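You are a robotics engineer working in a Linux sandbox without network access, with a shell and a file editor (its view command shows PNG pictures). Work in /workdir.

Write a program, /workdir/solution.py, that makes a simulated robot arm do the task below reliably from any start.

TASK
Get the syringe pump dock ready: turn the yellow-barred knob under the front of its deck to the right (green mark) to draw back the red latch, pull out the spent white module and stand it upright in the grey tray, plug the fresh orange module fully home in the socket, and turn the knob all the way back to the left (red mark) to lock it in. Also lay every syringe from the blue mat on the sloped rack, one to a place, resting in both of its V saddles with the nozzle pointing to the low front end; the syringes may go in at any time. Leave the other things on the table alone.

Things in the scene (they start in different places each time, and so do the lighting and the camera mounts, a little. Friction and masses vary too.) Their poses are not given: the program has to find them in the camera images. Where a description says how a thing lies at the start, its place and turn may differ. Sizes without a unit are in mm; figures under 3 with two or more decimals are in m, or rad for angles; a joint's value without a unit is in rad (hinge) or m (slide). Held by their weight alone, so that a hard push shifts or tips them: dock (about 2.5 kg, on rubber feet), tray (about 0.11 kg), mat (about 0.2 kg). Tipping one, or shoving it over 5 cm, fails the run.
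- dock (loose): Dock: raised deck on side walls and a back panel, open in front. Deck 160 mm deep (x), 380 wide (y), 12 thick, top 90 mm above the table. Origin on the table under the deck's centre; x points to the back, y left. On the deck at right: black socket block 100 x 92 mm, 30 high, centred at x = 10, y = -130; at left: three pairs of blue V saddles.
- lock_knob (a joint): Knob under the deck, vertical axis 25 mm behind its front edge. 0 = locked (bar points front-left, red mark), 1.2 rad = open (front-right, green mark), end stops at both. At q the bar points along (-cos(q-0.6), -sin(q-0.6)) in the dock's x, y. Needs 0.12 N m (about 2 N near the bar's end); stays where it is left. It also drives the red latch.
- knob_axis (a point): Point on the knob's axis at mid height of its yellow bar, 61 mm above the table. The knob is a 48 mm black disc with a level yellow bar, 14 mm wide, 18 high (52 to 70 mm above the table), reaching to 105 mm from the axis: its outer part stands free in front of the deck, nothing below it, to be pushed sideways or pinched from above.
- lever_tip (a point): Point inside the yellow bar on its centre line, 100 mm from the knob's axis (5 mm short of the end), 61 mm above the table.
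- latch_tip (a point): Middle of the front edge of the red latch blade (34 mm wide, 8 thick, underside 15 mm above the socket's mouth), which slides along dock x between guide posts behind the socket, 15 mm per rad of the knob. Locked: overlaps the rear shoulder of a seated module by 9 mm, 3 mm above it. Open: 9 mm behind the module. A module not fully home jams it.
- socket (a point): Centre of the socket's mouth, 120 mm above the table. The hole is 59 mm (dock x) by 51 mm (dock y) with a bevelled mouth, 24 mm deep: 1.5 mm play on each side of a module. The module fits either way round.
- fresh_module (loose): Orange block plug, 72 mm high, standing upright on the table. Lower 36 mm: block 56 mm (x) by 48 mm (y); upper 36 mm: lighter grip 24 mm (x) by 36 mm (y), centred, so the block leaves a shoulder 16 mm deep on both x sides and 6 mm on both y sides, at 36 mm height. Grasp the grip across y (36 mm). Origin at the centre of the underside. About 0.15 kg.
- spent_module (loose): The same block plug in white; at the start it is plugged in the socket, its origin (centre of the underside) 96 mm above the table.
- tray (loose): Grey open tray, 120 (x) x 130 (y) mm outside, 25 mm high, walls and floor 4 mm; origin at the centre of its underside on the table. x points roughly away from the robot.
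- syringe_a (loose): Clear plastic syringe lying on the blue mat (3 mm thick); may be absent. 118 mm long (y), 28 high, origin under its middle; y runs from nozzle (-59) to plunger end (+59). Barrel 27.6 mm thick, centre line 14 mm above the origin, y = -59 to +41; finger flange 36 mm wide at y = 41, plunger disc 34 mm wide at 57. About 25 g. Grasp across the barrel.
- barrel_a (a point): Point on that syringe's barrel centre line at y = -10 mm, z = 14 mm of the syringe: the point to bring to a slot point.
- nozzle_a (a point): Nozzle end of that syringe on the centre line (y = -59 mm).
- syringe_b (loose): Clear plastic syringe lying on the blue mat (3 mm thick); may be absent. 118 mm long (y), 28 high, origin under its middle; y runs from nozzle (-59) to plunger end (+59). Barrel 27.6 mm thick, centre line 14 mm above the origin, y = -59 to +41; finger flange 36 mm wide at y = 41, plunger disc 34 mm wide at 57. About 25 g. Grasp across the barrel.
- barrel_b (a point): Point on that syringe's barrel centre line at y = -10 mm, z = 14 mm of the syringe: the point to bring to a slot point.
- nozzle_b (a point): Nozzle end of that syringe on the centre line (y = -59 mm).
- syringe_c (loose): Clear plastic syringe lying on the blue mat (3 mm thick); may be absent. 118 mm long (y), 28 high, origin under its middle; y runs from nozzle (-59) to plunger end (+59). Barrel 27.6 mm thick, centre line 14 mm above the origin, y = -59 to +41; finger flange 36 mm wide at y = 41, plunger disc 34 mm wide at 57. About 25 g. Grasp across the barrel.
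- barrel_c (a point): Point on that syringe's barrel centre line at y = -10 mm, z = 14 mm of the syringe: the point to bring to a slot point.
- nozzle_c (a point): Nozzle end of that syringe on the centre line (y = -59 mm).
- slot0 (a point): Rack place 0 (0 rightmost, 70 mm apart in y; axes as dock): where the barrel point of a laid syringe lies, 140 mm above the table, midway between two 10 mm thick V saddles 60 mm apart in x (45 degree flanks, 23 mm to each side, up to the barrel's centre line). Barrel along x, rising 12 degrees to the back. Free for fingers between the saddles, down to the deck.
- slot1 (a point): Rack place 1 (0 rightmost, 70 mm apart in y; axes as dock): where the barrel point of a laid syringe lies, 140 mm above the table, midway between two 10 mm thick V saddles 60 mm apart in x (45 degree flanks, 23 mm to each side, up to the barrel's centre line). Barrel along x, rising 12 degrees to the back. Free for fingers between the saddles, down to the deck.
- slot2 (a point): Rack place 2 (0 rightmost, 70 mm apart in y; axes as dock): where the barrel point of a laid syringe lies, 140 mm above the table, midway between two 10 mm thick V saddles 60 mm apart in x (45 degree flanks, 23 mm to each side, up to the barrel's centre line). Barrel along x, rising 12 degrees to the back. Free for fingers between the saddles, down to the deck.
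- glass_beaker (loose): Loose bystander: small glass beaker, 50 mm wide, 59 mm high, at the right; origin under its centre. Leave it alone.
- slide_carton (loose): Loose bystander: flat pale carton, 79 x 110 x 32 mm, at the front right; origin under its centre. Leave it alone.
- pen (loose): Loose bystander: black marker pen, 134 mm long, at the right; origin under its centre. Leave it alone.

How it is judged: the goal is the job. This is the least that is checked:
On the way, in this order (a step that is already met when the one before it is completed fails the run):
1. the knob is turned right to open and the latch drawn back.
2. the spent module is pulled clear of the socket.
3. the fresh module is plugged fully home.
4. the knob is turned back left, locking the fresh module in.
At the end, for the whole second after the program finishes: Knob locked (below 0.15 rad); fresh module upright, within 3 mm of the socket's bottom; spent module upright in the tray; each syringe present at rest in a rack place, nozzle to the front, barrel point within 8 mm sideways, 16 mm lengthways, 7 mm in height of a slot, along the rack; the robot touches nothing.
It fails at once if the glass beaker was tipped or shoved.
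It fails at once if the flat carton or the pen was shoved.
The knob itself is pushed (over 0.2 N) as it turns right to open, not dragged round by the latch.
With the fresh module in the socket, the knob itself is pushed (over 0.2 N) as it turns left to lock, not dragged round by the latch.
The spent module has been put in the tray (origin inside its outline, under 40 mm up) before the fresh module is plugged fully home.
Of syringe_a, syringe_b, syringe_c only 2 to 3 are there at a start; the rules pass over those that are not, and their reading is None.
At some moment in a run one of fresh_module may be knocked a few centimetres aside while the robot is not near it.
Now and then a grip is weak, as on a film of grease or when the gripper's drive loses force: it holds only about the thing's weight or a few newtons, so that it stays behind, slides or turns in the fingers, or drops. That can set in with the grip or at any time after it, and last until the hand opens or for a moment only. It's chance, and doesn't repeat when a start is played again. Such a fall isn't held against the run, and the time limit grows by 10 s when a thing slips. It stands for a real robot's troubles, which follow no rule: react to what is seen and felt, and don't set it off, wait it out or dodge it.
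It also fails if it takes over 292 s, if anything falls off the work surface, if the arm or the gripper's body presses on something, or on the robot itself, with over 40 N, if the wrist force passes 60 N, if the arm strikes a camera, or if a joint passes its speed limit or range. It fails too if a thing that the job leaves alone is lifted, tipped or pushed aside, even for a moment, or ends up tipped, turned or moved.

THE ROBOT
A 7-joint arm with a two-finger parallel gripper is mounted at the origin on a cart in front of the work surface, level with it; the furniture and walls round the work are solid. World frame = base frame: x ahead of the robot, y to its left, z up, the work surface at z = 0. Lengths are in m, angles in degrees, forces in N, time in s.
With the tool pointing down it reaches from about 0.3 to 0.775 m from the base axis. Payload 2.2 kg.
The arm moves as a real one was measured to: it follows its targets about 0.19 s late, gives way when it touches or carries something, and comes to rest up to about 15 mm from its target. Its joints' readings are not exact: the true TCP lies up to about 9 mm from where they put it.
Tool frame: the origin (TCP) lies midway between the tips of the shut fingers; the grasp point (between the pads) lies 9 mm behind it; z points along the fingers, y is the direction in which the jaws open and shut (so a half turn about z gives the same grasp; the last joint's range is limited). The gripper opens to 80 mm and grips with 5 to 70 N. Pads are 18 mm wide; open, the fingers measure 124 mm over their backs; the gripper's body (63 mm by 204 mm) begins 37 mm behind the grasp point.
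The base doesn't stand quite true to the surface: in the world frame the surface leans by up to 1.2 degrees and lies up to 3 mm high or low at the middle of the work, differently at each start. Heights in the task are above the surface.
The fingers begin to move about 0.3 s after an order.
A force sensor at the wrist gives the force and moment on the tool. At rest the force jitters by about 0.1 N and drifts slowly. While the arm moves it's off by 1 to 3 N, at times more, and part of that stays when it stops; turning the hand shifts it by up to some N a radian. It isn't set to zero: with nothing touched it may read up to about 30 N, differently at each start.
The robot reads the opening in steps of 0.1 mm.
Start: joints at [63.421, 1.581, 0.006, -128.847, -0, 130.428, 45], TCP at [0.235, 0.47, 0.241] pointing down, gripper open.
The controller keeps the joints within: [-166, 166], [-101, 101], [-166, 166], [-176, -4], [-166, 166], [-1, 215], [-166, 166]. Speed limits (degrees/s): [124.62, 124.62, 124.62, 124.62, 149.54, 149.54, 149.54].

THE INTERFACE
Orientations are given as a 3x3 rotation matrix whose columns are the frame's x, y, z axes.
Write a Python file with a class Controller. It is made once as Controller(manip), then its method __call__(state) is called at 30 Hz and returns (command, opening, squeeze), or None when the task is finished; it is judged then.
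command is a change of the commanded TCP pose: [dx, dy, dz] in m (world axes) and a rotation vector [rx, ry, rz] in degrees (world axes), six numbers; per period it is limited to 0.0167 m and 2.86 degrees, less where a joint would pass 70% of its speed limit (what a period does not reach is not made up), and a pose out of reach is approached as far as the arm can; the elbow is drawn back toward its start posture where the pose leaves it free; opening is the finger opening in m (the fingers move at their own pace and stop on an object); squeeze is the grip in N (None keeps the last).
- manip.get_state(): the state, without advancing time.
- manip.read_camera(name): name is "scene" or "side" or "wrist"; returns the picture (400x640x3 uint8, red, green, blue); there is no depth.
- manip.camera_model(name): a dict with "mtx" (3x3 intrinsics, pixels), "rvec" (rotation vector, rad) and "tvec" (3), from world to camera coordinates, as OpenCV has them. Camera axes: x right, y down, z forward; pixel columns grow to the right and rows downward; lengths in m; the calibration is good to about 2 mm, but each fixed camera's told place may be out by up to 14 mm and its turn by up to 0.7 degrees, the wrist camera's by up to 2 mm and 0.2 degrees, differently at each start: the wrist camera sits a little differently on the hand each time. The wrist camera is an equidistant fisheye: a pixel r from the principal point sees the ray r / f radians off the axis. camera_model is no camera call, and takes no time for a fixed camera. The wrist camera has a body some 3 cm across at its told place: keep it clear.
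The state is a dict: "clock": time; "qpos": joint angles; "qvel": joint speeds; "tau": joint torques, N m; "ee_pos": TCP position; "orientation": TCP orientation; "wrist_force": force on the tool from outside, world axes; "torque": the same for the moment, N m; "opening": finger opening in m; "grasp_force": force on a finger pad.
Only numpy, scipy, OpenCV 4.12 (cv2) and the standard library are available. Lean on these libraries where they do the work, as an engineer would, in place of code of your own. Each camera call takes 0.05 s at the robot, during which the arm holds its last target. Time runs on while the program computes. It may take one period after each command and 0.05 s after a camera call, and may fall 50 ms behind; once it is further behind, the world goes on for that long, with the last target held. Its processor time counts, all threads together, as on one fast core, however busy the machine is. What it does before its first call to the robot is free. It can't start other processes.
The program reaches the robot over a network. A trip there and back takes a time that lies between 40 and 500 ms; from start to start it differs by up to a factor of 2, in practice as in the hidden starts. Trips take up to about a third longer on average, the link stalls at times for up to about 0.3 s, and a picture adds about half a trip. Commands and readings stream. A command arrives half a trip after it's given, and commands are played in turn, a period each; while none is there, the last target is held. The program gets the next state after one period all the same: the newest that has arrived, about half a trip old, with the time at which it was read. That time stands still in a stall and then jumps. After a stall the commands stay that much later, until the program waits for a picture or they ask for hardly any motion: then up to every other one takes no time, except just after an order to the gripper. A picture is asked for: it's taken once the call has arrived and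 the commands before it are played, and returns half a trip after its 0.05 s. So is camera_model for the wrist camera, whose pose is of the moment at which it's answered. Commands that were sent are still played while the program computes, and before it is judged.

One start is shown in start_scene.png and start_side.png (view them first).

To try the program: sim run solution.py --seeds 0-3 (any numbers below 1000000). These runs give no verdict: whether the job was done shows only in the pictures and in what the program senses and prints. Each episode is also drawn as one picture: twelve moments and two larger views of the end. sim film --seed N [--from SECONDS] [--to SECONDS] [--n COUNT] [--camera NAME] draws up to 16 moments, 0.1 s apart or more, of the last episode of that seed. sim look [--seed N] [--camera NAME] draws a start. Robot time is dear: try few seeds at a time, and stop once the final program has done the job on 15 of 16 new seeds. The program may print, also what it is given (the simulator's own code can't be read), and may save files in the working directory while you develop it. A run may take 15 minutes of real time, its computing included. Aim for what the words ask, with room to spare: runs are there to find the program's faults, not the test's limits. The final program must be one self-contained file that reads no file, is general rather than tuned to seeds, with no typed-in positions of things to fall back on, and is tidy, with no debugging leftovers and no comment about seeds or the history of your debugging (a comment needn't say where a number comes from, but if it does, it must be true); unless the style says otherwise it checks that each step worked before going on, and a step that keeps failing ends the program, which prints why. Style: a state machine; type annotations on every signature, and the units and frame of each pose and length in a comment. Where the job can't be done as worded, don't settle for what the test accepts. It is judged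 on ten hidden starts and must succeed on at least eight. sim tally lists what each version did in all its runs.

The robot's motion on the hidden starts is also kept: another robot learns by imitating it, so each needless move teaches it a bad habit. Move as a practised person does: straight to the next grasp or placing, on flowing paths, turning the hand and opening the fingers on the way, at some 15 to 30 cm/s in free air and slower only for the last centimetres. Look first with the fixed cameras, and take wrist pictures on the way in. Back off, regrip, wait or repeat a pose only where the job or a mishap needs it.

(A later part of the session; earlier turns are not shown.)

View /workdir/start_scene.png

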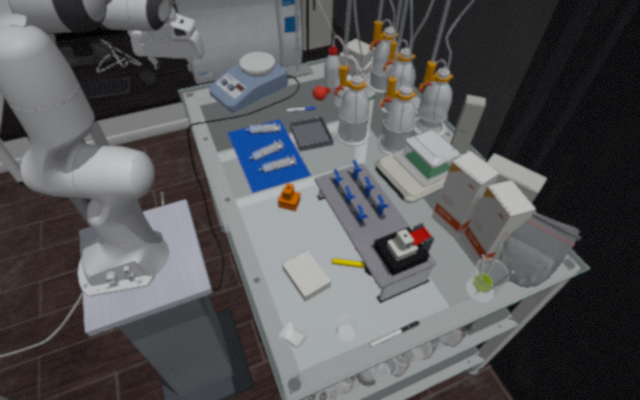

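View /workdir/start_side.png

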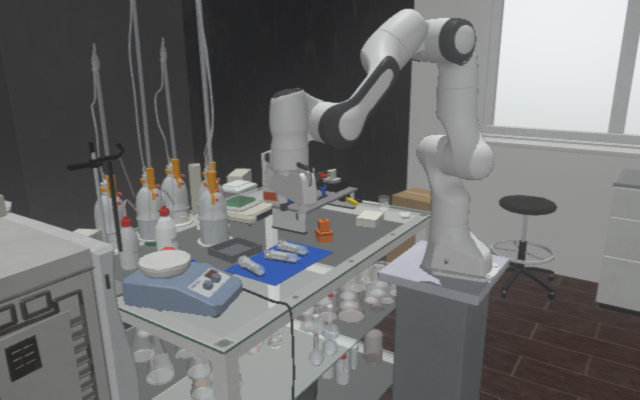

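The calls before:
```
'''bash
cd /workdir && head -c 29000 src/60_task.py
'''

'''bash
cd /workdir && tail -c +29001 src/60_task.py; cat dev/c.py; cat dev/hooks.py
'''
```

```text
# ------------------------------------------------------------------------------------- the job

UP = np.array([0.0, 0.0, 1.0])
MAX_MISHAPS = 7         # with one thing, or with the knob, before the program gives up
JAW_SPARE = 0.020       # m by which the open jaws are wider than what they take
LOOK_DISTANCE = 0.065   # m short of a grasp at which the wrist picture is taken
FULL_OPENING = 0.08     # m
MAX_PLACING_TILT = 25.0  # degrees; a thing held more askew is set down and taken again
SMALL_TURN = 25.0       # degrees that the hand can turn while it comes in
MAX_SLANT = 62.0        # degrees of the fingers from straight down
REGRASP_COST = 800.0    # degrees of needless turning that are as bad as setting a thing down once more
HOPELESS_COST = 12000.0  # degrees; a grasp that costs more runs the hand into something
KNOB_TOLERANCE = 0.1    # rad from an end stop


class State(Enum):
    """The states of the job, in their usual order."""
    SURVEY = auto()
    OPEN_KNOB = auto()
    PICK_SPENT = auto()
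    STOW_SPENT = auto()
    PICK_FRESH = auto()
    PLUG_FRESH = auto()
    LOCK_KNOB = auto()
    PICK_SYRINGE = auto()
    LAY_SYRINGE = auto()
    INSPECT = auto()
    RECOVER = auto()
    SEARCH = auto()
    SET_STRAIGHT = auto()
    PULL_OUT = auto()
    DONE = auto()
    FAILED = auto()


@dataclass
class Grasp:
    """A way to take a thing: the TCP in the thing's frame (m), the width gripped (m), and a cost
    in degrees of needless turning."""
    hand: Pose
    width: float
    cost: float
    drags: bool = False  # it is only good for sliding the thing, and may turn it

    @property
    def opening(self) -> float:
        """Opening (m) with which the fingers come in."""
        return min(self.width + JAW_SPARE, FULL_OPENING)


@dataclass(frozen=True)
class Sweep:
    """A way to turn the knob, the hand moving on a circle about its axis. Pairs are for start and end."""
    stop: float                  # rad: the end stop to reach
    opening: float               # m
    radius: float                # m from the axis
    heights: tuple[float, float]  # m of the TCP above the table
    yaws: tuple[float, float]    # degrees of the hand in the dock frame
    run_up: float                # rad behind the bar at which the hand comes down
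    lead: float                  # rad by which the hand trails the bar that it pushes


# Shut fingers push the bar open from its left. The beaker may stand just right of the open bar, so
# to lock it the fingers straddle it instead, nearer the axis and at the height of the beaker's rim.
OPENING = Sweep(KNOB_OPEN, 0.0, 0.090, (0.051, 0.051), (0.0, 0.0), 0.35, 0.22)
LOCKING = Sweep(0.0, 0.030, 0.077, (0.061, 0.054), (34.0, -12.0), 0.0, 0.05)


def pinch(point: Sequence[float], yaw: float, pitch: float = 0.0, roll: float = 0.0) -> Pose:
    """TCP pose that puts the pads on a point (m) from above, turned in degrees; frame of the point."""
    return pose_of(point, yaw, pitch, roll) @ DOWNWARD @ pose_of((0, 0, PAD_DEPTH))


def module_grasps(pose: Pose) -> list[Grasp]:
    """Grasps on a module that stands or lies at a world pose (m)."""
    options = []  # TCP in the module's frame, width (m), cost (degrees)
    for yaw, pitch in product((0, 90, 180, 270), range(-150, 151, 15)):
        narrow = yaw % 180 > 0
        if abs(pitch) <= MAX_PLACING_TILT:
            cost = 12 * abs(pitch) + 270 * narrow  # across the narrow side only if there is no room otherwise
        elif abs(pitch) <= MAX_SLANT:
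            cost = REGRASP_COST + pitch ** 2 / 15  # it has to be stood up and taken again
        else:
            cost = 2.3 * REGRASP_COST + (abs(pitch) - 90) ** 2 / 15  # it can only be laid down somewhere handier
        if abs(pitch) <= 90:
            options += [(pinch((0, 0, height), yaw, pitch), 0.024 if narrow else 0.036, cost + extra)
                        for height, extra in ((0.058, 0), (0.062, 40))]
        if abs(pitch) >= 75:
            options.append((pinch((0, 0, 0.018), yaw, pitch), 0.056 if narrow else 0.048, cost - 20))
    for yaw, roll in product(range(0, 360, 15), (-90, 90)):  # end to end
        options.append((pinch((0, 0, 0.036), yaw, 0, roll), 0.072, 2.6 * REGRASP_COST))
    grasps = []
    for hand, width, cost in options:
        slant = 180 - lean(pose @ hand)
        if slant < MAX_SLANT and abs((pose @ hand)[2, 1]) < 0.6:
            grasps.append(Grasp(hand, width, cost + slant ** 2 / 15))
    return grasps


def dragging_grasps(pose: Pose, dock: Pose) -> list[Grasp]:
    """Grasps that reach in under the deck's edge, the jaws along it, for a module standing at a world pose (m)."""
    site = inv(pose) @ pose_of(pose[:3, 3], heading(dock))
    return [Grasp(site @ pinch((forward, 0, height), 180 + yaw, pitch), 0.038,
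                  REGRASP_COST * 0.8 + 3 * pitch + 5 * abs(yaw) - 20 * forward / MM, drags=True)
            for forward, height, yaw, pitch in product((0, -0.006), (0.052, 0.060), (0, -7, 7), range(0, 43, 7))]


class Controller:
    """The state machine."""

    def __init__(self, manip: Any) -> None:
        self.arm = Arm(manip)
        self.world: World
        self.thing: Thing | None = None  # what is being worked on
        self.grip: Pose | None = None    # the held thing in the tool frame, m
        self.source = np.eye(4)          # where the held thing was taken from: world frame, m
        self.way_out = np.zeros(3)       # m, world axes: straight move that frees the hand for travel
        self.mishaps: Counter[str] = Counter()
        self.start = self.arm.aim        # where the hand hides nothing from the scene camera
        self.steps = self.run()

    def __call__(self, state: dict[str, Any]) -> Command | None:
        self.arm.observe(state)
        return next(self.steps, None)

    def run(self) -> Steps[None]:
        """Run the states until the job is done or a step keeps failing."""
        handlers: dict[State, Callable[[], Steps[State]]] = {
            State.SURVEY: self.survey, State.OPEN_KNOB: self.open_knob, State.PICK_SPENT: self.pick_spent,
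            State.STOW_SPENT: self.stow_spent, State.PICK_FRESH: self.pick_fresh,
            State.PLUG_FRESH: self.plug_fresh, State.LOCK_KNOB: self.lock_knob,
            State.PICK_SYRINGE: self.pick_syringe, State.LAY_SYRINGE: self.lay_syringe,
            State.INSPECT: self.inspect, State.RECOVER: self.recover, State.SEARCH: self.search,
            State.SET_STRAIGHT: self.set_straight, State.PULL_OUT: self.pull_out}
        state = State.SURVEY
        while state in handlers:
            self.report(state.name)
            try:
                state = yield from handlers[state]()
            except Mishap as mishap:
                subject = self.thing.name if self.thing else "dock"
                self.report(f"{subject}: {mishap}")
                self.mishaps[subject] += 1
                if self.mishaps[subject] >= MAX_MISHAPS:
                    self.report(f"giving up: {state.name} keeps failing")
                    state = State.FAILED
                elif state is not State.SURVEY:
                    state = State.RECOVER
        self.report(state.name)

    def report(self, text: str) -> None:
        """Print a line with the time."""
        print(f"{self.arm.clock:5.1f} s  {text}")

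    def next_state(self) -> State:
        """The first step of the job that is still to be done."""
        world = self.world
        if self.grip is not None:
            if self.is_askew():
                return State.SET_STRAIGHT
            return {world.spent: State.STOW_SPENT, world.fresh: State.PLUG_FRESH}.get(self.thing, State.LAY_SYRINGE)
        if self.thing is not None and self.thing.lost:
            return State.SEARCH
        if not world.fresh.placed and world.knob < KNOB_OPEN - KNOB_TOLERANCE:
            return State.OPEN_KNOB
        if not world.spent.placed:
            return State.PICK_SPENT
        if not world.fresh.placed:
            return State.PICK_FRESH
        if world.knob > KNOB_TOLERANCE:
            return State.LOCK_KNOB
        return State.INSPECT if all(syringe.placed for syringe in world.syringes) else State.PICK_SYRINGE

    # ---- moving

    def probes(self, aims: Array, opening: float, loaded: bool) -> Array:
        """For each aim, world points (m) all over the hand, its camera and, if `loaded`, what it holds."""
        underside = np.linspace((0, -0.1, -0.046), (0, 0.1, -0.046), 14)
        camera = self.arm.wrist_mount[:3, 3] + 0.017 * np.vstack([np.eye(3), -np.eye(3)])
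        points = np.vstack([gripper_shape(round(opening / MM / 2) * 2).points, underside, camera])
        if loaded:
            points = np.vstack([points, carry(self.grip, self.thing.hull.points)])
        return np.array([carry(hand_at(aim), points) for aim in aims])

    def clearance(self, probes: Array, but: Thing | None) -> Array:
        """Distance (m) of each set of probes from everything but one thing."""
        return self.world.distance(probes.reshape(-1, 3), but).reshape(len(probes), -1).min(1)

    def awkwardness(self, aim: Aim, opening: float, loaded: bool) -> float:
        """Cost (degrees) of lack of room and of strain on the joints, for an aim at the thing worked on."""
        aims = np.array([raised(aim, 0.005 * loaded), backed_off(aim, 0.03)])
        room = self.world.distance(self.probes(aims, opening, loaded).reshape(-1, 3), self.thing).reshape(2, -1) / MM
        cost = 40 * np.maximum((10.5 if loaded else 8) - room.min(1), 0).sum() + 300 * np.maximum(-room, 0).sum()
        if tilt(aim) > 8:
            cost += contortion(aim) if cost < 6000 else 6000
        return float(cost)

    def cheapest(self, aims: Sequence[Aim], costs: ArrayLike, surcharge: Callable[[int], float]) -> tuple[int, float]:
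        """Index and cost (degrees) of the aim with the least turning, strain, own cost and surcharge.
        Surcharges are slow to work out, so only those that can matter are."""
        costs = np.add(costs, [abs(aim[3] - self.arm.aim[3]) + 60 * strain(aim) for aim in aims])
        best, best_cost = 0, np.inf
        for index in np.argsort(costs):
            if costs[index] >= best_cost:
                break
            cost = costs[index] + surcharge(index)
            if cost < best_cost:
                best, best_cost = int(index), cost
        return best, best_cost

    def route(self, start: Aim, goal: Aim, opening: float) -> Path:
        """The shortest arch between two aims that clears everything with the fingers at an opening (m)."""
        lowest = max(start[2], goal[2])
        paths = sorted((arch(start, goal, lowest + rise, corner, bulge) for rise, corner, bulge
                        in product(np.arange(0, 0.13, 0.02), (0.5, 0.3, 0.15), (0, 0.04, 0.08, 0.12))), key=path_length)
        paths.insert(0, arch(start, goal, lowest, 1.0, 0.0))
        aims = paths[0][::3, :6]
        held = None if self.grip is None else self.thing
        probes = self.probes(aims, opening, held is not None)
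        first, last = self.clearance(probes[[0, -1]], held)
        from_start, from_goal = (np.linalg.norm(aims[:, :2] - end[:2], axis=1) for end in (start, goal))
        needed = np.minimum(CLEARANCE, np.minimum(first + 0.25 * from_start, last + 0.25 * from_goal) - 0.003)
        best, best_cost = paths[0], np.inf
        for path in paths:
            if path_length(path) >= best_cost:
                break
            room = self.clearance(probes + (path[::3, :3] - aims[:, :3])[:, None], held)
            cost = path_length(path) + 15 * np.maximum(needed - room, 0).max()
            if cost < best_cost:
                best, best_cost = path, cost
        return best

    def travel(self, goal: Aim, opening: float | None = None, drop: float = 0.0) -> Steps[None]:
        """One flowing move: out of the last step, over to a goal, and straight down its last `drop` (m).
        The fingers go to an opening (m) on the way, once they are free."""
        arm, begin = self.arm, self.arm.aim
        free, above = begin + np.r_[self.way_out, 0, 0, 0], raised(goal, drop)
        width = arm.held_width or (arm.opening if opening is None else opening)
        if np.abs(free - goal)[:2].max() < 0.012:
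            above[2] = np.clip(free[2], goal[2], above[2])
        path = np.vstack([leg(begin, free, NEAR_SPEED), self.route(free, above, width), leg(above, goal, NEAR_SPEED)])
        freed, self.way_out, aloft = np.linalg.norm(self.way_out), np.zeros(3), arm.force[2]
        for aim in timed(path, arm.state["qpos"]):
            if opening is not None and np.linalg.norm(aim[:3] - begin[:3]) >= freed:
                arm.opening = opening
            landing = np.linalg.norm(aim[:3] - goal[:3]) < drop
            yield from arm.tick(aim, Tracking.LEVEL if landing else Tracking.LOOSE)
            if not landing:
                aloft = arm.force[2]
            elif arm.force[2] > aloft + 9:
                raise Mishap("the hand landed on something")
        arm.opening = arm.opening if opening is None else opening

    def look(self) -> Steps[View]:
        """Wrist picture as soon as the hand is calm; the force is zeroed, as nothing is touched."""
        yield from self.arm.settle()
        self.arm.zero_force()
        return self.arm.wrist_view()

    def pressed(self, force: float) -> Callable[[], bool]:
        """Test for the hand being pushed up by more than a force (N)."""
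        return lambda: self.arm.force[2] > force

    # ---- taking and putting down

    def choose_grasp(self, pose: Pose, grasps: Sequence[Grasp], lined_up: bool = False) -> tuple[Grasp, float]:
        """The best of some grasps on the thing worked on, if it is at a world pose (m), and its cost
        (degrees). Once the hand is `lined_up`, it takes a good reason to turn it another way."""
        if not grasps:
            self.thing.lost = True
            raise Mishap("it offers no grasp")
        aims = [aim_for(pose @ grasp.hand) for grasp in grasps]
        to_dock = inv(self.world.dock)
        points = carry(to_dock @ pose, self.thing.hull.points)

        def surcharge(index: int) -> float:
            eye = (to_dock @ hand_at(backed_off(aims[index], LOOK_DISTANCE)) @ self.arm.wrist_mount)[:3, 3]
            hidden = max(DECK.hides(eye, points).mean() - 0.3, 0)
            return self.awkwardness(aims[index], grasps[index].opening, False) + 5000 * hidden

        turned = np.abs(np.array(aims) - self.arm.aim)[:, 3:].max(1) > SMALL_TURN
        index, cost = self.cheapest(aims, [grasp.cost for grasp in grasps] + lined_up * turned * REGRASP_COST, surcharge)
        return grasps[index], cost

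    def pick(self, thing: Thing, grasps: Callable[[Thing], list[Grasp]], see: Callable[[View], None],
             squeeze: float) -> Steps[State]:
        """Go over a thing, `see` it, and take it with a squeeze (N) in the best of its `grasps`."""
        arm, self.thing = self.arm, thing
        if thing.lost:
            return State.SEARCH
        grasp, cost = self.choose_grasp(thing.pose, grasps(thing))
        if cost > HOPELESS_COST:
            thing.lost = True
            raise Mishap("there is no room to grasp it")
        for looks_left in (2, 1, 0):
            yield from self.travel(backed_off(aim_for(thing.pose @ grasp.hand), LOOK_DISTANCE), grasp.opening)
            see((yield from self.look()))
            thing.placed = self.world.is_in_place(thing)
            if thing.placed:
                return self.next_state()
            grasp, _ = self.choose_grasp(thing.pose, grasps(thing), True) if looks_left else (grasp, 0)
            change = backed_off(aim_for(thing.pose @ grasp.hand), LOOK_DISTANCE) - arm.aim
            if np.linalg.norm(change[:3]) < 0.03 and np.abs(change[3:]).max() <= SMALL_TURN:
                break
        hand = thing.pose @ grasp.hand
        width = yield from self.close_on(aim_for(hand), grasp, squeeze)
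        thing.touched = True
        if grasp.drags:
            return State.PULL_OUT
        # The jaws have centred and squared the thing; its place along the other axes is as seen.
        miss = twist_between(hand, arm.hand) * [1, 0, 1, 0, 1, 0]
        arm.held_width, self.grip, self.source = width, inv(twisted(grasp.hand, miss)), thing.pose
        self.way_out = self.world.lift_off(thing)
        return self.next_state()

    def close_on(self, goal: Aim, grasp: Grasp, squeeze: float) -> Steps[float]:
        """Come in to a grasp's aim and close the fingers (N); return the width gripped (m)."""
        arm, touching = self.arm, self.pressed(2.5)
        arm.opening, arm.squeeze = grasp.opening, squeeze
        if not (yield from arm.follow(approach(arm.aim, goal), Tracking.EXACT, self.pressed(8))):
            if tilt(goal) < 8 and not self.thing.dropped:
                arm.opening = 0.0  # they start late enough, and have room below
            yield from arm.hold(0.4 if arm.opening == 0 else 0.6, Tracking.EXACT, touching)
        if arm.force[2] > 4 and arm.hand[2, 3] > goal[2] + 0.009:
            raise Mishap("the fingers landed on something")
        if touching():
            # Fingertips that rest on the mat would drag it as they close.
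            arm.aim = np.r_[arm.measured[:2], arm.measured[2] + 0.002, arm.aim[3:]]
            yield from arm.hold(0.6, Tracking.EXACT, lambda: not touching())
        width = yield from arm.move_fingers(0.0)
        if abs(width - grasp.width) > (0.017 if grasp.drags else 0.004):
            raise Mishap(f"the fingers closed to {width / MM:.0f} mm, not {grasp.width / MM:.0f} mm")
        return width

    def see_grip(self, view: View) -> None:
        """Measure how the held thing sits in the fingers, where it may have slid or turned."""
        # The jaws leave it free to slide between them and to turn about their axis.
        shape, axes = self.thing.shape, self.grip[:3, :3].T ** 2
        leeway = np.r_[axes @ (5, 2, 5), axes @ (0.7, 6, 0.7)]
        if shape is SYRINGE and self.thing.dropped:
            leeway[3] = LOOSE_LEEWAY[3]
        fits = [fit_near([view], shape, view.hand @ self.grip, leeway)]
        if fits[0].support < 0.6:
            pads = pose_of((0, 0, -PAD_DEPTH))
            guesses = [view.hand @ pads @ pose_of((0, 0, drop), pitch=turn) @ inv(pads) @ self.grip
                       for drop in (0, 0.008) for turn in range(-70, 71, 10)]
            rough = sorted((fit_pose([view], shape, guess, leeway, (14, 7, 3)) for guess in guesses), key=lambda fit: -fit.support)
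            fits += [fit_near([view], shape, fit.pose, leeway) for fit in rough[:3]]
        fit = favour_first(fits, 0.42)
        if fit is None:
            raise Mishap("it cannot be made out in the fingers")
        self.grip, self.thing.pose = inv(view.hand) @ fit.pose, fit.pose

    def square_grip(self) -> Pose:
        """The held thing in the tool frame (m); a syringe's roll about its barrel is disregarded."""
        return DOWNWARD @ levelled(DOWNWARD @ self.grip) if self.thing.shape is SYRINGE else self.grip

    def is_askew(self) -> bool:
        """Whether the thing is held too much at a slant, or with fingers that would meet a saddle."""
        along = carry(inv(self.grip), (0, 0, -PAD_DEPTH))[0]
        return bool(lean(DOWNWARD @ self.square_grip()) > MAX_PLACING_TILT
                    or (self.thing.shape is SYRINGE and abs(along + 0.010) > 0.017))

    def best_spot(self, spots: Sequence[Pose], costs: ArrayLike) -> Pose:
        """The world pose (m) for the held thing that is handiest, given their own costs (degrees).
        A module that is left lying must be easy to stand up from there."""
        release = inv(self.square_grip())
        aims = [aim_for(spot @ release) for spot in spots]

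        def surcharge(index: int) -> float:
            cost = self.awkwardness(aims[index], min(self.arm.held_width + JAW_SPARE, FULL_OPENING), True)
            if lean(spots[index]) > 45:
                onward = [grasp for grasp in module_grasps(spots[index]) if grasp.cost < 1.5 * REGRASP_COST]
                cost += max(self.choose_grasp(spots[index], onward)[1] - 1.6 * REGRASP_COST, 0) if cost < 500 else 1e4
            return cost

        return spots[self.cheapest(aims, costs, surcharge)[0]]

    def set_down(self, pose: Pose) -> Steps[None]:
        """Lower the held thing to a world pose (m) and on until it is felt to rest; let go of it."""
        arm, goal = self.arm, aim_for(pose @ inv(self.square_grip()))
        lined_up, near = raised(goal, 0.6 * (arm.aim[2] - goal[2])), raised(goal, 0.008)
        path = np.vstack([leg(arm.aim, lined_up, NEAR_SPEED), leg(lined_up, near, NEAR_SPEED),
                          leg(near, goal, TOUCH_SPEED), leg(goal, raised(goal, -0.02), TOUCH_SPEED / 2)])
        yield from arm.follow(path, Tracking.LEVEL, lambda: arm.force[2] > (2.5 if arm.aim[2] < goal[2] else 7.0))
        arm.ease()
        yield from self.let_go()

    def let_go(self, spare: float = JAW_SPARE) -> Steps[None]:
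        """Open the fingers by `spare` (m)."""
        arm = self.arm
        grip, self.grip, self.way_out = self.grip, None, -0.03 * arm.hand[:3, 2]
        yield from arm.move_fingers(min(arm.state["opening"] + spare, FULL_OPENING))
        self.thing.pose, self.thing.dropped = arm.hand @ grip, False

    def check_placed(self, view: View, failure: str) -> State:
        """Go on if the picture shows the thing just let go of where it belongs."""
        self.world.see(view, self.thing)
        self.thing.placed = self.world.is_in_place(self.thing)
        if not self.thing.placed:
            raise Mishap(failure)
        return self.next_state()

    # ---- the knob

    def round_knob(self, angle: float, radius: float, height: float, yaw: float = 0.0) -> Aim:
        """Aim at a knob angle (rad), a radius and a height (m), the hand turned by degrees in the dock frame."""
        return aim_for(self.world.dock @ pose_of(carry(bar_pose(angle), (-radius, 0, height)), yaw) @ DOWNWARD)

    def over_knob(self) -> Aim:
        """Aim from which the wrist camera sees the knob, above where it is pushed open."""
        return self.round_knob(-OPENING.run_up, OPENING.radius, 0.17)

    def turn_knob(self, sweep: Sweep) -> Steps[State]:
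        """Come down to the bar, sweep it round until its end stop is felt, and check its angle."""
        arm, world, sense = self.arm, self.world, np.sign(sweep.stop - KNOB_OPEN / 2)
        self.thing = None
        angles = np.linspace(world.knob - sense * sweep.run_up, sweep.stop + sense * (0.22 - sweep.lead), 40)
        to_go = sense * (sweep.stop - angles) - sweep.lead
        heights, yaws = (np.interp(to_go, (0, KNOB_OPEN), pair[::-1]) for pair in (sweep.heights, sweep.yaws))
        aims = np.array([self.round_knob(angle, sweep.radius, height, yaw) for angle, height, yaw in zip(angles, heights, yaws)])
        yield from self.travel(aims[0], sweep.opening, drop=0.045)
        onward, rest = unit(aims[-1, :3] - aims[-2, :3]), arm.force

        def stopped() -> bool:
            if arm.force[2] - rest[2] > 10:
                raise Mishap("the fingers landed on something")
            return bool((rest - arm.force) @ onward > 5)

        speeds = np.interp(to_go, (-0.04, 0.25), (0.018, NEAR_SPEED)) * (1 + np.ptp(yaws) / 60 * (to_go > 0))
        yield from arm.follow(np.c_[aims, speeds], Tracking.FROZEN, stopped)
        self.way_out = 0.03 * UP - 0.014 * onward
        world.see_knob(arm.wrist_view())
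        if abs(world.knob - sweep.stop) > KNOB_TOLERANCE:
            raise Mishap(f"the knob stopped at {world.knob:.2f} rad")
        return self.next_state()

    # ---- states

    def survey(self) -> Steps[State]:
        """Find everything with the scene camera, and the dock more exactly on the way to its knob."""
        self.world = World(self.arm.fixed_view("scene"))
        yield from self.travel(self.over_knob(), opening=0.0)
        view = yield from self.look()
        self.world.calibrate_scene(view)
        self.world.see_knob(view)
        return self.next_state()

    def open_knob(self) -> Steps[State]:
        """Push the bar to the right."""
        return (yield from self.turn_knob(OPENING))

    def lock_knob(self) -> Steps[State]:
        """Push the bar back to the left."""
        return (yield from self.turn_knob(LOCKING))

    def grasps_on_module(self, module: Thing) -> list[Grasp]:
        """The ways to take a module where it is."""
        cornered = lean(module.pose) < 10 and self.world.is_at_deck_edge(module.centre)
        return module_grasps(module.pose) + (dragging_grasps(module.pose, self.world.dock) if cornered else [])

    def pick_spent(self) -> Steps[State]:
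        """Take the spent module."""
        world, spent = self.world, self.world.spent

        def see(view: View) -> None:
            if over_deck(world.dock, spent.centre):
                world.see_dock(view)
            fit = fit_pose([view], SPENT, world.seat, (1, 1, 0.3, 0.3, 0.3, 1), (6, 3, 2), world.hiding(spent))
            if fit.support > 0.7:
                spent.pose = fit.pose
            else:
                world.see(view, spent)

        return (yield from self.pick(spent, self.grasps_on_module, see, 60))

    def stow_spent(self) -> Steps[State]:
        """Stand the held spent module in the tray."""
        world = self.world
        places = list(product((-0.008, -0.016), (0, 0.016), range(0, 360, 15)))
        spot = inv(world.tray) @ self.best_spot([world.tray @ pose_of((x, y, TRAY_FLOOR), yaw) for x, y, yaw in places],
                                                [3 * (y - x) / MM for x, y, _ in places])
        yield from self.travel(raised(aim_for(world.tray @ spot @ inv(self.grip)), 0.06))
        view = yield from self.look()
        self.see_grip(view)
        world.see_tray(view)
        if self.is_askew():
            return State.SET_STRAIGHT
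        yield from self.set_down(world.tray @ spot)
        return self.check_placed(self.arm.wrist_view(), "it does not stand in the tray")

    def pick_fresh(self) -> Steps[State]:
        """Take the fresh module, looking for it again first, as it may have been knocked aside."""
        world, fresh = self.world, self.world.fresh
        if not (fresh.touched or fresh.dropped):
            world.see_knock(self.arm.fixed_view("scene"))

        def grasps(thing: Thing) -> list[Grasp]:
            """The module's grasps, costed with the turn on to the socket."""
            return [replace(grasp, cost=grasp.cost + 1.1 * abs(aim_for(thing.pose @ grasp.hand)[3] - heading(world.dock)))
                    for grasp in self.grasps_on_module(thing)]

        def see(view: View) -> None:
            if over_deck(world.dock, fresh.centre):
                world.see_dock(view)
            world.see(view, fresh, 0.07)

        return (yield from self.pick(fresh, grasps, see, 60))

    def seat_aim(self, height: float) -> Aim:
        """Aim that has the held module `height` (m) above its seat, the way round that turns the hand less."""
        seat = self.world.seat
        aims = [aim_for(seat @ pose_of((0, 0, height), yaw) @ inv(self.grip)) for yaw in (0, 180)]
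        return min(aims, key=lambda aim: abs(aim[3] - heading(seat) - 45))

    def plug_fresh(self) -> Steps[State]:
        """Line the held fresh module up with the socket and press it home."""
        arm, world = self.arm, self.world
        yield from self.travel(self.seat_aim(SOCKET_DEPTH + 0.02), drop=0.03)
        view = yield from self.look()
        self.see_grip(view)
        world.see_dock(view)
        if self.is_askew():
            return State.SET_STRAIGHT
        yield from self.press_home()
        # Across the narrow side a finger stands just in front of the latch.
        yield from self.let_go(JAW_SPARE if arm.held_width > 0.03 else 0.01)
        view = arm.wrist_view()
        world.see_dock(view)
        return self.check_placed(view, "it is not fully home")

    def press_home(self) -> Steps[None]:
        """Lower the held module into the socket until it is felt to be home."""
        arm, world, grip = self.arm, self.world, self.grip
        height, home, up = SOCKET_DEPTH + 0.02, self.seat_aim(0.0), np.r_[world.dock[:3, 2], 0, 0, 0]
        sideways, on_rim = arm.aim - (home + height * up), 0.0
        while height > -0.025:
            above_seat, force = carry(inv(world.seat), (arm.hand @ grip)[:3, 3])[2], arm.force[2]
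            entered = above_seat < SOCKET_DEPTH - 0.0035
            if entered and force > 8:
                break
            # It comes down slowly enough to be centred, and leans on the rim with a few newtons at
            # most; if it rests there, it is slid round in a small spiral until it drops in.
            speed = TOUCH_SPEED if entered else 0.022 if height > SOCKET_DEPTH + 0.009 else 0.003 * (4.5 - force)
            on_rim += PERIOD * (not entered and (force > 2.5 or height < SOCKET_DEPTH - 0.012))
            if o
```

```text
n_rim > 6:
                raise Mishap("it caught on the socket's rim")
            spiral = np.clip(on_rim - 0.8, 0, 3) * MM * np.r_[np.cos(3.5 * on_rim), np.sin(3.5 * on_rim), 0, 0, 0, 0]
            height, sideways = height - speed * PERIOD, sideways * 0.75
            yield from arm.tick(home + height * up + sideways + spiral, Tracking.FROZEN if entered else Tracking.LEVEL)
        yield from arm.hold(0.3, Tracking.FROZEN, lambda: (inv(world.seat) @ arm.hand @ grip)[2, 3] < 0.004)
        if (inv(world.seat) @ arm.hand @ grip)[2, 3] > SOCKET_DEPTH / 2:
            raise Mishap("it is stuck in the socket's mouth")
        arm.ease()

    def rack_aim(self, grip: Pose) -> Aim:
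        """Aim that lays a syringe, held as `grip` (tool frame, m), in the next rack place with the jaws level."""
        unrolled = DOWNWARD @ levelled(DOWNWARD @ grip)
        return aim_for(self.world.dock @ RACK_PLACES[self.world.free_place()] @ inv(unrolled))

    def syringe_grasps(self, syringe: Thing) -> list[Grasp]:
        """Grasps across the barrel, costed with the turn on to the rack and back from it."""
        grasps, upright = [], inv(syringe.pose) @ levelled(syringe.pose)
        alongs = (-0.004, -0.014, 0.002) + (-0.022, -0.032, 0.018) * syringe.dropped  # m, syringe frame
        for yaw, pitch in product((0, 180), (0, -20, 20) if syringe.dropped else (0,)):
            straight = upright @ pinch((0, 0, 0), yaw, pitch)
            taken, laid = aim_for(syringe.pose @ straight), self.rack_aim(inv(straight))
            cost = (abs(taken[3] - laid[3]) + abs(laid[3] - heading(self.world.dock)) + 30 * strain(laid) + 0.2 * yaw
                    + 5 * abs(pitch) + 10 * max(tilt(taken) - 15, 0))
            for roll, along in product((0, -12, 12, -24, 24), alongs):
                hand = upright @ pinch((along, 0, min(abs(roll) * 0.00025, 0.0045)), yaw, pitch, roll)
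                regrasp = REGRASP_COST * (abs(along + 0.010) > 0.015)
                grasps.append(Grasp(hand, 0.0276, cost + regrasp + 3 * abs(roll) + 3 * abs(along + 0.004) / MM))
        return grasps

    def pick_syringe(self) -> Steps[State]:
        """Take the handiest syringe that is not yet on the rack; a dropped one first."""
        def effort(syringe: Thing) -> float:
            self.thing = syringe
            return -1.0 if syringe.dropped else self.choose_grasp(syringe.pose, self.syringe_grasps(syringe))[1]

        syringe = min((one for one in self.world.syringes if not one.placed), key=effort)

        def see(view: View) -> None:
            if over_deck(self.world.dock, syringe.centre):
                self.world.see_dock(view)
            self.world.see(view, syringe)

        return (yield from self.pick(syringe, self.syringe_grasps, see, 25))

    def lay_syringe(self) -> Steps[State]:
        """Lay the held syringe in the next rack place."""
        arm = self.arm
        yield from self.travel(backed_off(self.rack_aim(self.grip), 0.05))
        view = yield from self.look()
        self.see_grip(view)
        self.world.see_dock(view)
        if self.is_askew():
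            return State.SET_STRAIGHT
        if (yield from arm.follow(approach(arm.aim, self.rack_aim(self.grip)), Tracking.LEVEL, self.pressed(6))):
            arm.ease()
        yield from arm.hold(0.1, Tracking.LEVEL)
        yield from self.let_go(0.018)
        view = arm.wrist_view()
        self.world.see_dock(view)
        return self.check_placed(view, "it does not lie in its saddles")

    def inspect(self) -> Steps[State]:
        """Lift the hand clear, and check that every syringe is on the rack and none is left on the mat."""
        world = self.world
        yield from self.travel(raised(self.arm.aim, 0.09))
        view = yield from self.look()
        world.see_dock(view)
        for syringe in world.syringes:
            self.thing, syringe.placed = syringe, False
            self.check_placed(view, "it has moved on the rack")
        for fit in find_syringes(self.arm.fixed_view("scene")):
            if fit.support > 0.8 and len(world.syringes) < len(RACK_PLACES):
                world.add_syringe(world.from_scene(fit.pose, SYRINGE_ON_MAT))
                return State.PICK_SYRINGE
        return State.DONE

    def recover(self) -> Steps[State]:
        """After a mishap: free the hand, and note what has to be looked at again."""
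        arm, world, thing = self.arm, self.world, self.thing
        if self.grip is not None and arm.state["opening"] > arm.held_width - 0.006:
            yield from arm.retreat(0.018 * UP)
            self.way_out = np.zeros(3)
            return State.SET_STRAIGHT if self.mishaps[thing.name] % 4 == 0 else self.next_state()
        if self.grip is not None:
            fell_from = arm.hand @ self.grip
            thing.lost = np.linalg.norm(fell_from[:3, 3] - self.source[:3, 3]) > 0.07
            thing.pose = fell_from if thing.lost else self.source
        self.grip, arm.held_width, self.way_out = None, None, np.zeros(3)
        if thing is None:
            yield from arm.retreat(0.04 * UP)
            yield from self.travel(self.over_knob())
            view = yield from self.look()
            world.see_dock(view)
            world.see_knob(view)
            # A knob that will not lock means that the module is not home after all.
            world.fresh.placed &= world.knob < KNOB_TOLERANCE or self.mishaps["dock"] % 2 == 1
            return self.next_state()
        bumped = bool(np.linalg.norm(arm.force) > 8)
        thing.lost |= bumped and thing.dropped  # a sighting that led the hand into something is not trusted
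        thing.dropped = True
        if thing.lost and not bumped:
            self.way_out = -0.02 * arm.hand[:3, 2]
            return State.SEARCH
        if arm.opening == 0:
            arm.opening = 0.055
            yield from arm.hold(0.5 if arm.state["opening"] > 0.02 else 0.0, Tracking.FROZEN)
        yield from arm.retreat(-0.035 * arm.hand[:3, 2])
        return self.next_state()

    def look_round(self, middle: Array, reach: float) -> Steps[Fit | None]:
        """Seek the lost thing within `reach` (m) of a world point, in two wrist pictures from above."""
        arm, world = self.arm, self.world
        # Only a camera turned towards the robot sees in under the deck.
        inward = arm.aim[3] > 60 or world.is_at_deck_edge(middle) or self.mishaps[self.thing.name] > 1
        x = np.clip(middle[0] + (0 if inward else 0.02), 0.38, world.tray[0, 3] - 0.06 * (not inward))
        views, height = [], 0.27 if over_deck(world.dock, middle) else 0.24
        for side in np.array([1, -1]) * np.copysign(0.06, arm.aim[1] - middle[1]):
            yaw = min(180, 195 + np.degrees(np.arctan2(middle[1] + side, x))) * inward
            yield from self.travel(np.array([x, middle[1] + side, world.dock[2, 3] + height, yaw, 0, 0]), FULL_OPENING)
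            views.append((yield from self.look()))
        return world.search(views, self.thing, middle, reach)

    def search(self) -> Steps[State]:
        """Look for a lost thing where it fell, then wherever the scene camera shows a change."""
        world, thing = self.world, self.thing
        world.see_carton()
        fits = [(yield from self.look_round(thing.centre, 0.12))]
        if not best_fit(fits, 0.68):
            yield from self.travel(self.start)
            yield from self.arm.settle()
            changes = world.changes(self.arm.fixed_view("scene"))[:3]

            def confirmed(fit: Fit | None) -> Fit | None:
                """The sighting, with more support if it is where something has changed."""
                near = fit and any(np.linalg.norm((carry(fit.pose, thing.hull.centre) - point)[:2]) < 0.045 for point in changes)
                return Fit(fit.pose, fit.support + 0.2) if near else fit

            fits = [confirmed(fits[0])]
            for middle in changes:
                if not best_fit(fits, 0.68):
                    fits.append(confirmed((yield from self.look_round(middle, 0.07))))
        fit = best_fit(fits, 0.56)
        if fit is None:
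            raise Mishap("it cannot be found")
        thing.pose, thing.lost = fit.pose, False
        return self.next_state()

    def set_straight(self) -> Steps[State]:
        """Put a thing that is held askew down on a free spot, the right way up if it can be, to be taken again."""
        world, thing = self.world, self.thing
        if not world.fresh.touched:
            world.see_knock(self.arm.fixed_view("scene"))
        mat = np.mean([syringe.home[:3, 3] for syringe in world.syringes], 0)
        sites = [world.on_table(pose_of((mat[0] + x, y, 0)))[:3, 3]
                 for x, y in product((-0.04, 0.01, 0.05), np.linspace(world.fresh.home[1, 3], mat[1], 4))]
        release = inv(self.square_grip())
        spots = [spot for site in sites for spot in resting_poses(thing, site + 0.003 * UP, 30)]
        spots += [] if thing.shape is SYRINGE else [spot @ pose_of(yaw=180) for spot in spots]
        spots = [spot for spot in spots
                 if lean(spot) < 135 and 180 - lean(spot @ release) < MAX_SLANT and abs((spot @ release)[2, 1]) < 0.3]
        if not spots:
            yield from self.let_go()
            thing.lost = True
            raise Mishap("it cannot be set down as it is held")
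        spot = self.best_spot(spots, [500 * np.linalg.norm(spot[:3, 3] - self.arm.aim[:3]) + 2 * REGRASP_COST * (lean(spot) > 45)
                                      + 3 * tilt(aim_for(spot @ release)) for spot in spots])
        yield from self.travel(raised(aim_for(spot @ release), 0.05))
        self.see_grip((yield from self.look()))
        yield from self.set_down(spot)
        thing.pose, thing.dropped, self.way_out = spot, True, 1.5 * self.way_out
        return self.next_state()

    def pull_out(self) -> Steps[State]:
        """Slide the gripped module out from under the deck's edge, to be taken from above."""
        arm, world, thing = self.arm, self.world, self.thing
        pull = world.dock[:3, 0] * min(DECK_FRONT - 0.042 - carry(inv(world.dock), thing.centre)[0], -0.01)
        yield from arm.follow(leg(arm.aim, arm.aim + np.r_[pull, 0, 0, 0], NEAR_SPEED / 2), Tracking.FROZEN)
        yield from arm.settle()
        yield from arm.move_fingers(0.06)
        thing.pose, self.way_out = shifted(thing.pose, pull), -0.04 * arm.hand[:3, 2]
        world.see(arm.wrist_view(), thing, 0.06)
        return self.next_state()
exec(open('/workdir/dev/lib.py').read())
SC=probe_views(0)[0]; ims=[]
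for seed in range(40):
    v=View(cv2.imread(f'/workdir/data/looks/scene_{seed}.png')[...,::-1].copy(),SC.matrix,SC.pose)
    t0=time.process_time(); w=World(v); t1=time.process_time(); f=find_carton(v,w.dock)
    print(seed,'%.2f'%(t1-t0),len(w.syringes),f and ('%.2f'%f.support,np.round(carry(inv(w.dock),f.pose[:3,3])*1e3)[:2]),end=' | ')
    ims.append(draw(v,([(CARTON,f.pose)] if f else [])+[(FRESH,w.fresh.pose),(TRAY,w.tray)]+[(SYRINGE,s.pose) for s in w.syringes],1)[110:350,190:430])
cv2.imwrite('data/z.png',grid(ims,8))

# ---- dev hooks
import pickle as _pk, time as _tm, os as _os, traceback as _tb
_LOG=dict(views=[],fits=[],ticks=[],msgs=[])
np.set_printoptions(precision=2,suppress=True)
_View=View; _fit=fit_pose; _C=Controller
_NAMES={id(v):k for k,v in list(globals().items()) if isinstance(v,Shape)}
def _vid(v):
    for i,w in enumerate(_LOG['views']):
        if w[0] is v.image: return i
def _wrap(f):
    def g(self,*a):
        v=f(self,*a); _LOG['views'].append((v.image,v.matrix,v.pose,v.hand,v.opening,self.state['clock'],np.abs(self.state['qvel']).max())); return v
    return g
Arm.wrist_view=_wrap(Arm.wrist_view); Arm.fixed_view=_wrap(Arm.fixed_view)
def fit_pose(view,shape,guess,*a,**k):
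    r=_fit(view,shape,guess,*a,**k); _LOG['fits'].append((_vid(view[0]),_NAMES.get(id(shape)),guess,r.pose,r.support)); return r
_print=print
def print(*a):
    _LOG['msgs'].append(' '.join(map(str,a))); _print(*a)
class Controller(_C):
    def check_placed(self,view,failure):
        try: return super().check_placed(view,failure)
        finally:
            w,t=self.world,self.thing
            ref=w.tray if t is w.spent else w.seat if t is w.fresh else min([w.dock@p for p in RACK_PLACES],key=lambda p:np.linalg.norm(p[:3,3]-t.pose[:3,3]))
            print('      ',t.name,twist_between(ref,t.pose)*[1e3,1e3,1e3,57,57,57],'knob %.2f'%w.knob)
    def __call__(self,st):
        t=_tm.process_time()
        try: r=super().__call__(st)
        except Exception:
            print(_tb.format_exc()); r=None
        a=self.arm
        _LOG['ticks'].append(np.r_[st['clock'],a.aim,a.measured,a.bias,a.force,st['opening'],st['grasp_force'],_tm.process_time()-t,st['qpos'],st['torque'],st['wrist_force']])
        if (r is None or st['clock']>float(open('/workdir/dev/limit').read())) if len(_LOG['ticks'])%60==0 else r is None:
            _LOG['end']=dict(dock=self.world.dock,tray=self.world.tray,things=[(t.name,t.pose) for t in self.world.things],trip=0)
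            n=f"/workdir/data/run_{int(_tm.time()*1000)%10**9}_{_os.getpid()}.pkl"; _pk.dump(_LOG,open(n,'wb')); _print('log',n); return None
        return r
# ---- dev-only drop injection: dev/inject holds e.g. "syringes" or "modules"
_INJ=open('/workdir/dev/inject').read().split(); _rng=np.random.default_rng(); _C2=Controller
class Controller(_C2):
    _done=Counter(); _t0=None; _until=-1
    def next_state(self):
        w=self.world
        if 'syringes' in _INJ and 'all' not in _INJ: w.spent.placed=w.fresh.placed=True
        if 'modules' in _INJ and 'all' not in _INJ and w.fresh.placed: return State.DONE
        return super().next_state()
    def __call__(self,st):
        r=super().__call__(st); t=self.thing
        if r is None: return r
        kind=t and ('syringes' if t.shape is SYRINGE else 'modules')
        if self.grip is None: self._t0=None
        elif kind in _INJ and not self._done[t.name] and not self.is_askew():
            if self._t0 is None: self._t0=st['clock']+_rng.uniform(*map(float,_INJ[-2:]))
            if st['clock']>self._t0:
                self._done[t.name]+=1; self._until=st['clock']+.4; self._w=self.arm.held_width; print('%.1f INJECT'%st['clock'],carry(inv(self.world.dock),(self.arm.hand@self.grip)[:3,3])*1e3)
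        if st['clock']<self._until: r=(r[0],self._w+.004,r[2])
        return r
```

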